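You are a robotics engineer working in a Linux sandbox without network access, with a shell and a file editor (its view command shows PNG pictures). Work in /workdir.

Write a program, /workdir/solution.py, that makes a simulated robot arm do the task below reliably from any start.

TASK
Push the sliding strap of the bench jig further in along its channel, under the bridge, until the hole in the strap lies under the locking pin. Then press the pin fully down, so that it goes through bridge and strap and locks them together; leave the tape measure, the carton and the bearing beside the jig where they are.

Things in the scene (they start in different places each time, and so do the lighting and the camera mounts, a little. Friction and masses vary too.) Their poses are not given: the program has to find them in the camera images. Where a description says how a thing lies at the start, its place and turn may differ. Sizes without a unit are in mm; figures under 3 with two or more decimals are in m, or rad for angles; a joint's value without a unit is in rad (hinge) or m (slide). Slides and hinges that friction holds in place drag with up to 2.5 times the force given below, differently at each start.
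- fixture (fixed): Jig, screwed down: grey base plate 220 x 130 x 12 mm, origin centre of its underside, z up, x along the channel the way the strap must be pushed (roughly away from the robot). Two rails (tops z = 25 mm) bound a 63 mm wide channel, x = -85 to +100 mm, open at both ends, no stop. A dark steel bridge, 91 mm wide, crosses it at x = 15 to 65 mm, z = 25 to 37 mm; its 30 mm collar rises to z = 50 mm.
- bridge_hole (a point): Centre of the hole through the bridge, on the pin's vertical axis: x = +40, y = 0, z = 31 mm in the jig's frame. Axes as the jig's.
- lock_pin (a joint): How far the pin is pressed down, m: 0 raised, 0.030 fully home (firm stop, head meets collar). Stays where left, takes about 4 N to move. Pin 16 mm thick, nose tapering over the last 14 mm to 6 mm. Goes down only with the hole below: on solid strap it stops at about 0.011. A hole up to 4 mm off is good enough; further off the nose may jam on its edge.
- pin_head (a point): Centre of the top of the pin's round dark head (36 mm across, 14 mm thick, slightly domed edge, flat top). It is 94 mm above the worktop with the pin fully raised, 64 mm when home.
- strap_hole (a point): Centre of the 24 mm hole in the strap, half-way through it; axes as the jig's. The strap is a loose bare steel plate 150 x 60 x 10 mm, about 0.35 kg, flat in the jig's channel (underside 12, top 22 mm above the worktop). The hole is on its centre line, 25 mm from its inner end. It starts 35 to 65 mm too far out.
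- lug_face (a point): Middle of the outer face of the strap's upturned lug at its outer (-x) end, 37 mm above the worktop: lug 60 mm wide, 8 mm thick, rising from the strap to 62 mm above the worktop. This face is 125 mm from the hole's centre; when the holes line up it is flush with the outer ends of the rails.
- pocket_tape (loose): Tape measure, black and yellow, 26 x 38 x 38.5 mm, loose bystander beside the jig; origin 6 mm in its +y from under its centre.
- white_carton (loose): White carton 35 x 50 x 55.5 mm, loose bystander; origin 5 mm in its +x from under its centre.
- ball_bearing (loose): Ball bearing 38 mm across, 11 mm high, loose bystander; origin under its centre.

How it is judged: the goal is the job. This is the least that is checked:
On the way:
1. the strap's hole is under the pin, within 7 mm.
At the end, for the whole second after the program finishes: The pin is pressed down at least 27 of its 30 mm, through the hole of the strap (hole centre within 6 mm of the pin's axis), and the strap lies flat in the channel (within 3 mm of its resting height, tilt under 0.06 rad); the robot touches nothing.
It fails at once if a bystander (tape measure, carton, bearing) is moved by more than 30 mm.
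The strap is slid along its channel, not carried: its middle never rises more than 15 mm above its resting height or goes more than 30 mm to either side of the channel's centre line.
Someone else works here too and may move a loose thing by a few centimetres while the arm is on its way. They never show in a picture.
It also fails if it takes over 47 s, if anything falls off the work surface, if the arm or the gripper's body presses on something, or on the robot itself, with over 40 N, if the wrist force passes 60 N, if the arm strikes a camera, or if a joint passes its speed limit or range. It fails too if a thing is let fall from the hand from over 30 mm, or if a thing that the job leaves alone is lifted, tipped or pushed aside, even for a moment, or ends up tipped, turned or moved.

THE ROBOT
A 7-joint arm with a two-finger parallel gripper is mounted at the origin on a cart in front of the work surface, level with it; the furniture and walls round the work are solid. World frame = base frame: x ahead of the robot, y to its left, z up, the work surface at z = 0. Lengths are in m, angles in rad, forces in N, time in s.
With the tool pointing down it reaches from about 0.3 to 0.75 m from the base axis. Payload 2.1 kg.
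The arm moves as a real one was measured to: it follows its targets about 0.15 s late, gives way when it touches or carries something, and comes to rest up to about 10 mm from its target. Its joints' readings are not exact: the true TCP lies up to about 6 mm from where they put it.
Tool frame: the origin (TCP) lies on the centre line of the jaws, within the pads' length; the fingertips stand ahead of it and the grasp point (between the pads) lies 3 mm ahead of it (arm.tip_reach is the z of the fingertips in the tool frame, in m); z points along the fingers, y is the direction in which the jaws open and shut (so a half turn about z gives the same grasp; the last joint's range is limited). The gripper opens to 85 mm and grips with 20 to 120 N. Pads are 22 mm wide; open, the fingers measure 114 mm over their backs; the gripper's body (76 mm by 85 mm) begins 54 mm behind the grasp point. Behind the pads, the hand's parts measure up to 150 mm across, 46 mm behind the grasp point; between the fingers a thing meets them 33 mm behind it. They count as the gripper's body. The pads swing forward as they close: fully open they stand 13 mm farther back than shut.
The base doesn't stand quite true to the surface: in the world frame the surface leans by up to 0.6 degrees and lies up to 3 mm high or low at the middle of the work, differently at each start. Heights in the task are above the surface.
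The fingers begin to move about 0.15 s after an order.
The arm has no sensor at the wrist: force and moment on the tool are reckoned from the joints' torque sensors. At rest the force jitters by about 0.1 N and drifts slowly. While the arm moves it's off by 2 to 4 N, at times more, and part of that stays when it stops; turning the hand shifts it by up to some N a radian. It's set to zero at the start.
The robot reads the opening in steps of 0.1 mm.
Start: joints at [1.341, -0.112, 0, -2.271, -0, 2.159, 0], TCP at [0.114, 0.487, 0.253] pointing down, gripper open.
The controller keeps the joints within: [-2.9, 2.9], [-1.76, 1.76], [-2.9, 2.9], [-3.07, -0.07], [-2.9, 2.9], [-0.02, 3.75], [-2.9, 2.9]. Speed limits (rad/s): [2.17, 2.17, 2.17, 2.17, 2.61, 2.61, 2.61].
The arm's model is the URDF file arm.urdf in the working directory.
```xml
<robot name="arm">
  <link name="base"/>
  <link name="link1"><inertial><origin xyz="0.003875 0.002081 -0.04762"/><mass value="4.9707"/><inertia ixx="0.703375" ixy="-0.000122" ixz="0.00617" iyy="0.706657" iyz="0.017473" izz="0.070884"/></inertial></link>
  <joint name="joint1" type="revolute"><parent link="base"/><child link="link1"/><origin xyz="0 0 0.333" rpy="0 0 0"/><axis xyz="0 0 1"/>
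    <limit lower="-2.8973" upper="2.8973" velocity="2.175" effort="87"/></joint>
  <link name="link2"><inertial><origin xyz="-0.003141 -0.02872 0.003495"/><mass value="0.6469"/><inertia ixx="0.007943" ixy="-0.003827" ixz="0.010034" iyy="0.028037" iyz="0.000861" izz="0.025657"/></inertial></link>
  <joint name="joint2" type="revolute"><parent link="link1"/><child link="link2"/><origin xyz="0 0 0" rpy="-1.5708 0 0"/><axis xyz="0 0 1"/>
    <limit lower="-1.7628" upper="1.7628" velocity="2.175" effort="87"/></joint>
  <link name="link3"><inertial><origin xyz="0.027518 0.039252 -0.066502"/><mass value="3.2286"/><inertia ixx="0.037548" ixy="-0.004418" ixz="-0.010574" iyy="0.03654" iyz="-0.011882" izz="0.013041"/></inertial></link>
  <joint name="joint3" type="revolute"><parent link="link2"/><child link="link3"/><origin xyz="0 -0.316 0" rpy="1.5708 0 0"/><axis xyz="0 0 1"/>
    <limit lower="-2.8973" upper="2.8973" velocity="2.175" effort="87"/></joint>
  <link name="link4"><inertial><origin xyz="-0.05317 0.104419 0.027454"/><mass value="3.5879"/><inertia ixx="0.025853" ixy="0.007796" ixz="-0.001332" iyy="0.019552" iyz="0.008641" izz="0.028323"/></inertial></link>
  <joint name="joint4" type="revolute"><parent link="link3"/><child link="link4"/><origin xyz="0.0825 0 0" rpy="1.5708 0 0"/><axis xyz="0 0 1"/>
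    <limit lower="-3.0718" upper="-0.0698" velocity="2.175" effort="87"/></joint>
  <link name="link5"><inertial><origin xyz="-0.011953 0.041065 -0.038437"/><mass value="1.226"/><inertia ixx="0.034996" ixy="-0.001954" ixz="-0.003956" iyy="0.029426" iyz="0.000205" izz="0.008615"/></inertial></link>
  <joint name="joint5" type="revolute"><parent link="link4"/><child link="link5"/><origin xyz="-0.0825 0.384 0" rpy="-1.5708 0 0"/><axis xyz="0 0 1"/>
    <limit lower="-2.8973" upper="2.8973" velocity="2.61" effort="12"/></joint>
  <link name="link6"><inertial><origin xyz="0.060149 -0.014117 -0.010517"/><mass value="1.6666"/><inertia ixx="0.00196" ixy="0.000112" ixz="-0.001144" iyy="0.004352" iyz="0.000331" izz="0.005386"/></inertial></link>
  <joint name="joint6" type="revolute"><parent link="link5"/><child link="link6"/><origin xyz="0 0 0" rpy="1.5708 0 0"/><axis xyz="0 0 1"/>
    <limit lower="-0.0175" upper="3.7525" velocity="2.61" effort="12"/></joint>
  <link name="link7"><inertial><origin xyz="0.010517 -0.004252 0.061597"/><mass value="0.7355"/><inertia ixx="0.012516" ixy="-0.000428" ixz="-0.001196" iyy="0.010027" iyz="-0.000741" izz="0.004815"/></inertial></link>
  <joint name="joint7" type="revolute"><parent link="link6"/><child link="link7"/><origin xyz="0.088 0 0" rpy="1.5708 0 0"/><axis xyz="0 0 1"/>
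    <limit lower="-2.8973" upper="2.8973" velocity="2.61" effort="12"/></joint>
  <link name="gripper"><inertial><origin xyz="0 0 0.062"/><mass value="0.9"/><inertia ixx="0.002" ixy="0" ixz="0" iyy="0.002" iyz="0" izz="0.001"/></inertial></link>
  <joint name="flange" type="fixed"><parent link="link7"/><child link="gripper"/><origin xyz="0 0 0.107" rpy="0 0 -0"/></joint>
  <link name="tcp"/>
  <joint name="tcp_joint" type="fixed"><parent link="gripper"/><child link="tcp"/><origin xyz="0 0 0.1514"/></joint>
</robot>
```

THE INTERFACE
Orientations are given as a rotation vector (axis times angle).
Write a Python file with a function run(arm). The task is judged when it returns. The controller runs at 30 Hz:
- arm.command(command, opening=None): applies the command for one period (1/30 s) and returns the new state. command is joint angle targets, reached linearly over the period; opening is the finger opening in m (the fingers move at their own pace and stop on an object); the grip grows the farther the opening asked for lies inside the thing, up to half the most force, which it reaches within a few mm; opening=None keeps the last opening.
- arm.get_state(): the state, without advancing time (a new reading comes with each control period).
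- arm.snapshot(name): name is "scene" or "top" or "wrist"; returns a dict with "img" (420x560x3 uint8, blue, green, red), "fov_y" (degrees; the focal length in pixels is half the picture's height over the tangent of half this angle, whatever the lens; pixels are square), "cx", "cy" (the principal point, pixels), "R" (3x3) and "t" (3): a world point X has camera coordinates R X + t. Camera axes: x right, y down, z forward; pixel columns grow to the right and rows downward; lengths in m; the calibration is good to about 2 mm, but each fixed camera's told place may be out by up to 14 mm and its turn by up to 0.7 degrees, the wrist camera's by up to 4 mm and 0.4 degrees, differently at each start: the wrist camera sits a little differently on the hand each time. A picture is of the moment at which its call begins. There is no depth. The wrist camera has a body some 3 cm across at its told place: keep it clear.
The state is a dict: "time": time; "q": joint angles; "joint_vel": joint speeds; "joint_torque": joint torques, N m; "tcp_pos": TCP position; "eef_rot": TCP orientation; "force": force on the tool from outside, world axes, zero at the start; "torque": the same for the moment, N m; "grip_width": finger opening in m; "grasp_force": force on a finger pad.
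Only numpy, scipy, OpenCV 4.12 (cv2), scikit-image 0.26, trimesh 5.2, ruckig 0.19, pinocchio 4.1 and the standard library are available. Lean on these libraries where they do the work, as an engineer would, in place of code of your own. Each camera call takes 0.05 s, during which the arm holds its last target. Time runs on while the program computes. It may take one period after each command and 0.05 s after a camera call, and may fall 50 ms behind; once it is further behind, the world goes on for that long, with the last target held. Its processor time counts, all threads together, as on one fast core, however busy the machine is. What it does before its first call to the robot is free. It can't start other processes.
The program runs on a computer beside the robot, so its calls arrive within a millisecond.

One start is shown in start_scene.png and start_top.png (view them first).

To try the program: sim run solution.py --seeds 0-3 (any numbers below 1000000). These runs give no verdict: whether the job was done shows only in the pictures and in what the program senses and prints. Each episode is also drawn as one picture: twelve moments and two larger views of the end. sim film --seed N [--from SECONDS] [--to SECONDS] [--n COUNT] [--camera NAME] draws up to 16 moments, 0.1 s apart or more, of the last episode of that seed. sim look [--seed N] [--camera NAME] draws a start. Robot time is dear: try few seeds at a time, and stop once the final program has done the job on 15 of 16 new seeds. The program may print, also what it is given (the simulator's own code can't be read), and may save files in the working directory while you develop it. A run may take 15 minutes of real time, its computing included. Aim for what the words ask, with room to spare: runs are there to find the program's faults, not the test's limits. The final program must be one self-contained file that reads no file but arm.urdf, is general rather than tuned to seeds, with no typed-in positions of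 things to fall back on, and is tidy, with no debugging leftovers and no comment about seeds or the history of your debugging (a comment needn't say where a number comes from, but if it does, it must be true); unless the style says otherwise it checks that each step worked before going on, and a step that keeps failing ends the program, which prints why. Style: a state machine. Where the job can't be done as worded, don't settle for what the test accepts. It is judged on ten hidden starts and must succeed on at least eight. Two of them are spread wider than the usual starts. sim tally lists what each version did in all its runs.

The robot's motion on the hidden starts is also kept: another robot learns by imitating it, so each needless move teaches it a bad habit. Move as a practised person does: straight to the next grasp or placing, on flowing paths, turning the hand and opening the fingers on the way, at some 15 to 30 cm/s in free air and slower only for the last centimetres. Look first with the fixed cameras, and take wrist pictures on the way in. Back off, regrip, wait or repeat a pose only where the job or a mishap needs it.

View /workdir/start_scene.png

View /workdir/start_top.png

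```bash
cd /workdir; ls -la; sim --help; sim run --help; sim look --help; sim film --help; nproc; python -V
```

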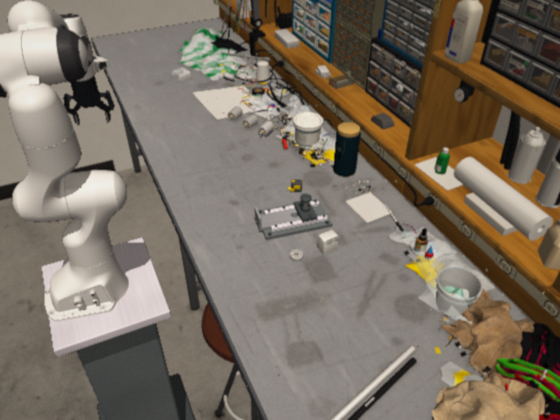

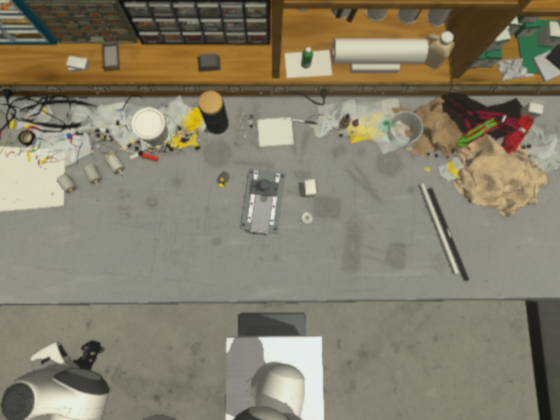

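```text
total 632
drwxr-xr-x  3 agent agent   4096 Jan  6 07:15 .
drwxr-xr-x 23 root  root    4096 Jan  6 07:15 ..
-rw-r--r--  1 agent agent   3563 Jan  1  1970 arm.urdf
drwxr-xr-x  2 agent agent   4096 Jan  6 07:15 pics
-rw-r--r--  1 agent agent 365503 Jan  1  1970 start_scene.png
-rw-r--r--  1 agent agent 261149 Jan  1  1970 start_top.png
usage: sim [-h] {run,look,film,tally} ...

positional arguments:
  {run,look,film,tally}

options:
  -h, --help            show this help message and exit
usage: sim run [-h] [--seeds SEEDS] [--film] program

positional arguments:
  program

options:
  -h, --help     show this help message and exit
  --seeds SEEDS
  --film
usage: sim look [-h] [--seed SEED] [--camera CAMERA]

options:
  -h, --help       show this help message and exit
  --seed SEED
  --camera CAMERA
usage: sim film [-h] [--seed SEED] [--from START] [--to STOP] [--n N]
                [--camera CAMERA]

options:
  -h, --help       show this help message and exit
  --seed SEED
  --from START
  --to STOP
  --n N
  --camera CAMERA
4
Python 3.13.15
```

```bash
cd /workdir; for s in 0 1 2 3 4 5; do sim look --seed $s --camera top; done; sim look --seed 0 --camera wrist; sim look --seed 0; ls pics; sim tally
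```

```text
picture: /workdir/pics/look_1.png
picture: /workdir/pics/look_2.png
picture: /workdir/pics/look_3.png
picture: /workdir/pics/look_4.png
picture: /workdir/pics/look_5.png
picture: /workdir/pics/look_6.png
picture: /workdir/pics/look_7.png
picture: /workdir/pics/look_8.png
look_1.png
look_2.png
look_3.png
look_4.png
look_5.png
look_6.png
look_7.png
look_8.png
no runs yet
```

```bash
cd /workdir; python -c "
import cv2,numpy as np
ims=[cv2.imread(f'pics/look_{i}.png') for i in range(1,9)]
print([i.shape for i in ims])
ims=[cv2.resize(i,(560,420)) for i in ims]+[np.zeros((420,560,3),np.uint8)]
cv2.imwrite('m.png',np.vstack([np.hstack(ims[i:i+3]) for i in (0,3,6)]))"
```

View /workdir/m.png

```text
[(420, 560, 3), (420, 560, 3), (420, 560, 3), (420, 560, 3), (420, 560, 3), (420, 560, 3), (420, 560, 3), (420, 560, 3)]
```

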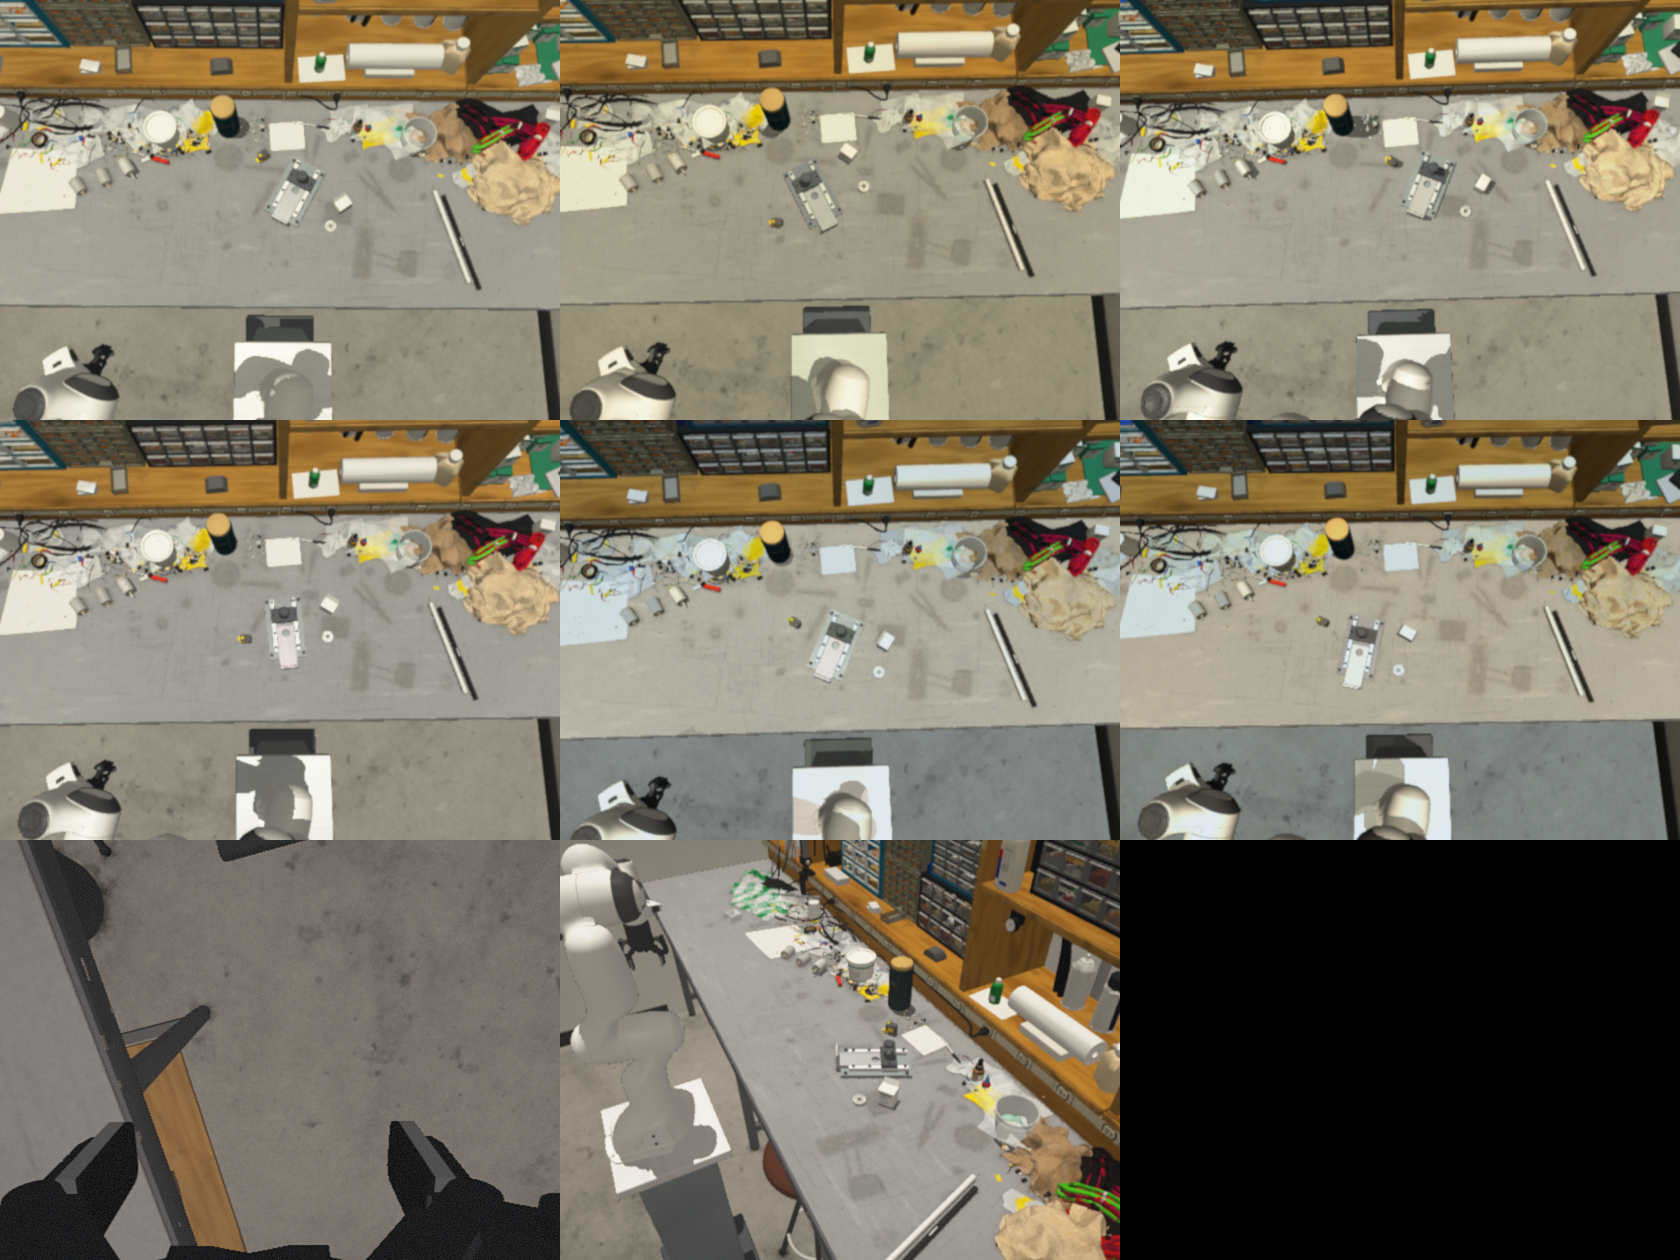

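```bash
cd /workdir; mkdir -p data dev; cat > dev/snap.py <<'E'
import numpy as np, pickle, time
def run(arm):
    np.set_printoptions(precision=4,suppress=True)
    s=arm.get_state(); print(s, arm.tip_reach, [a for a in dir(arm) if a[0]!='_'])
    d={n:arm.snapshot(n) for n in ('top','scene','wrist')}
    for n,c in d.items():
        print(n,c['fov_y'],c['cx'],c['cy'],'pos',-c['R'].T@c['t'],'\n',c['R'])
    from scipy.spatial.transform import Rotation as Ro
    Rt=Ro.from_rotvec(s['eef_rot']).as_matrix();c=d['wrist']
    print(Rt,'\ncam in tool',Rt.T@(-c['R'].T@c['t']-s['tcp_pos']),'\n',Rt.T@c['R'].T)
    pickle.dump((s,d),open(f'data/start_{time.time():.2f}.pkl','wb'))
E
sim run dev/snap.py --seeds 0-1; ls data pics
```

```text
seed 0: ran (1.45 s)
  peaks (forces smoothed over 0.04 s; joint_speed as a share of its limit): {'wrist_N': 0.05, 'joint_speed': 0.0}
  printed:
    {'time': 0.0, 'q': array([ 1.341 , -0.1125,  0.    , -2.2721,  0.    ,  2.159 ,  0.    ]), 'joint_vel': array([-0.0022, -0.0006, -0.0019,  0.0001,  0.0012,  0.0026,  0.0002]), 'joint_torque': array([ -0.054 , -26.1883,  -0.1463,  22.5631,   0.5748,   2.5095,
             0.0082]), 'tcp_pos': array([0.1138, 0.4864, 0.2531]), 'eef_rot': array([ 2.4612,  1.9519, -0.0008]), 'force': array([0., 0., 0.]), 'torque': array([-0.0018, -0.0011, -0.0027]), 'grasp_force': 0.0, 'grip_width': 0.08536} 0.022 ['IKError', 'command', 'get_state', 'snapshot', 'tip_reach']
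    top 55.60361510734885 275.3213486186013 211.0669825973275 pos [0.3617 0.0218 1.3844] 
     [[-0.0031 -1.     -0.0039]
     [-0.9856  0.0037 -0.1692]
     [ 0.1693  0.0033 -0.9856]]
    scene 44.799830735638075 278.3235606128754 207.9298704899774 pos [ 0.0381 -1.094   1.0944] 
     [[ 0.8918 -0.4513 -0.0336]
     [-0.3112 -0.5577 -0.7695]
     [ 0.3285  0.6967 -0.6377]]
    wrist 53.569570444229555 282.0288024328004 211.30077321867532 pos [0.091  0.426  0.3743] 
     [[-0.974   0.2265  0.0011]
     [ 0.2191  0.9409  0.2584]
     [ 0.0575  0.2519 -0.966 ]]
    [[ 0.2278  0.9737 -0.0001]
     [ 0.9737 -0.2278 -0.0006]
     [-0.0007  0.     -1.    ]] 
    cam in tool [-0.064  -0.0084 -0.1211] 
     [[-0.0013  0.9659  0.259 ]
     [-1.     -0.001  -0.0014]
     [-0.0011 -0.259   0.9659]]
seed 1: ran (1.45 s)
  peaks (forces smoothed over 0.04 s; joint_speed as a share of its limit): {'wrist_N': 0.04, 'joint_speed': 0.0}
  printed:
    {'time': 0.0, 'q': array([ 1.341 , -0.1124,  0.    , -2.2721,  0.    ,  2.159 , -0.    ]), 'joint_vel': array([-0.0018, -0.0002,  0.0023,  0.0015,  0.0013,  0.0012,  0.0009]), 'joint_torque': array([ -0.2309, -25.9747,  -0.3324,  22.6517,   0.5921,   2.5328,
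             0.0087]), 'tcp_pos': array([0.1138, 0.4864, 0.2531]), 'eef_rot': array([ 2.4612,  1.9519, -0.0008]), 'force': array([0., 0., 0.]), 'torque': array([ 0.0026, -0.006 ,  0.0018]), 'grasp_force': 0.0, 'grip_width': 0.08536} 0.022 ['IKError', 'command', 'get_state', 'snapshot', 'tip_reach']
    top 55.60361510734885 275.3213486186013 211.0669825973275 pos [0.3627 0.0226 1.3724] 
     [[-0.0188 -0.9998 -0.0006]
     [-0.9903  0.0187 -0.1377]
     [ 0.1377 -0.002  -0.9905]]
    scene 44.799830735638075 278.3235606128754 207.9298704899774 pos [ 0.0666 -1.0665  1.0974] 
     [[ 0.8966 -0.4427 -0.0097]
     [-0.2912 -0.5728 -0.7662]
     [ 0.3337  0.6898 -0.6425]]
    wrist 53.569570444229555 282.0288024328004 211.30077321867532 pos [0.091  0.426  0.3743] 
     [[-0.974   0.2265  0.0011]
     [ 0.2191  0.9409  0.2584]
     [ 0.0575  0.2519 -0.966 ]]
    [[ 0.2278  0.9737 -0.0001]
     [ 0.9737 -0.2278 -0.0006]
     [-0.0006 -0.     -1.    ]] 
    cam in tool [-0.064  -0.0084 -0.1211] 
     [[-0.0013  0.9659  0.259 ]
     [-1.     -0.001  -0.0014]
     [-0.0011 -0.259   0.9659]]
2 run
data:
start_1799219794.24.pkl
start_1799219794.25.pkl

pics:
look_1.png
look_2.png
look_3.png
look_4.png
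look_5.png
look_6.png
look_7.png
look_8.png
```

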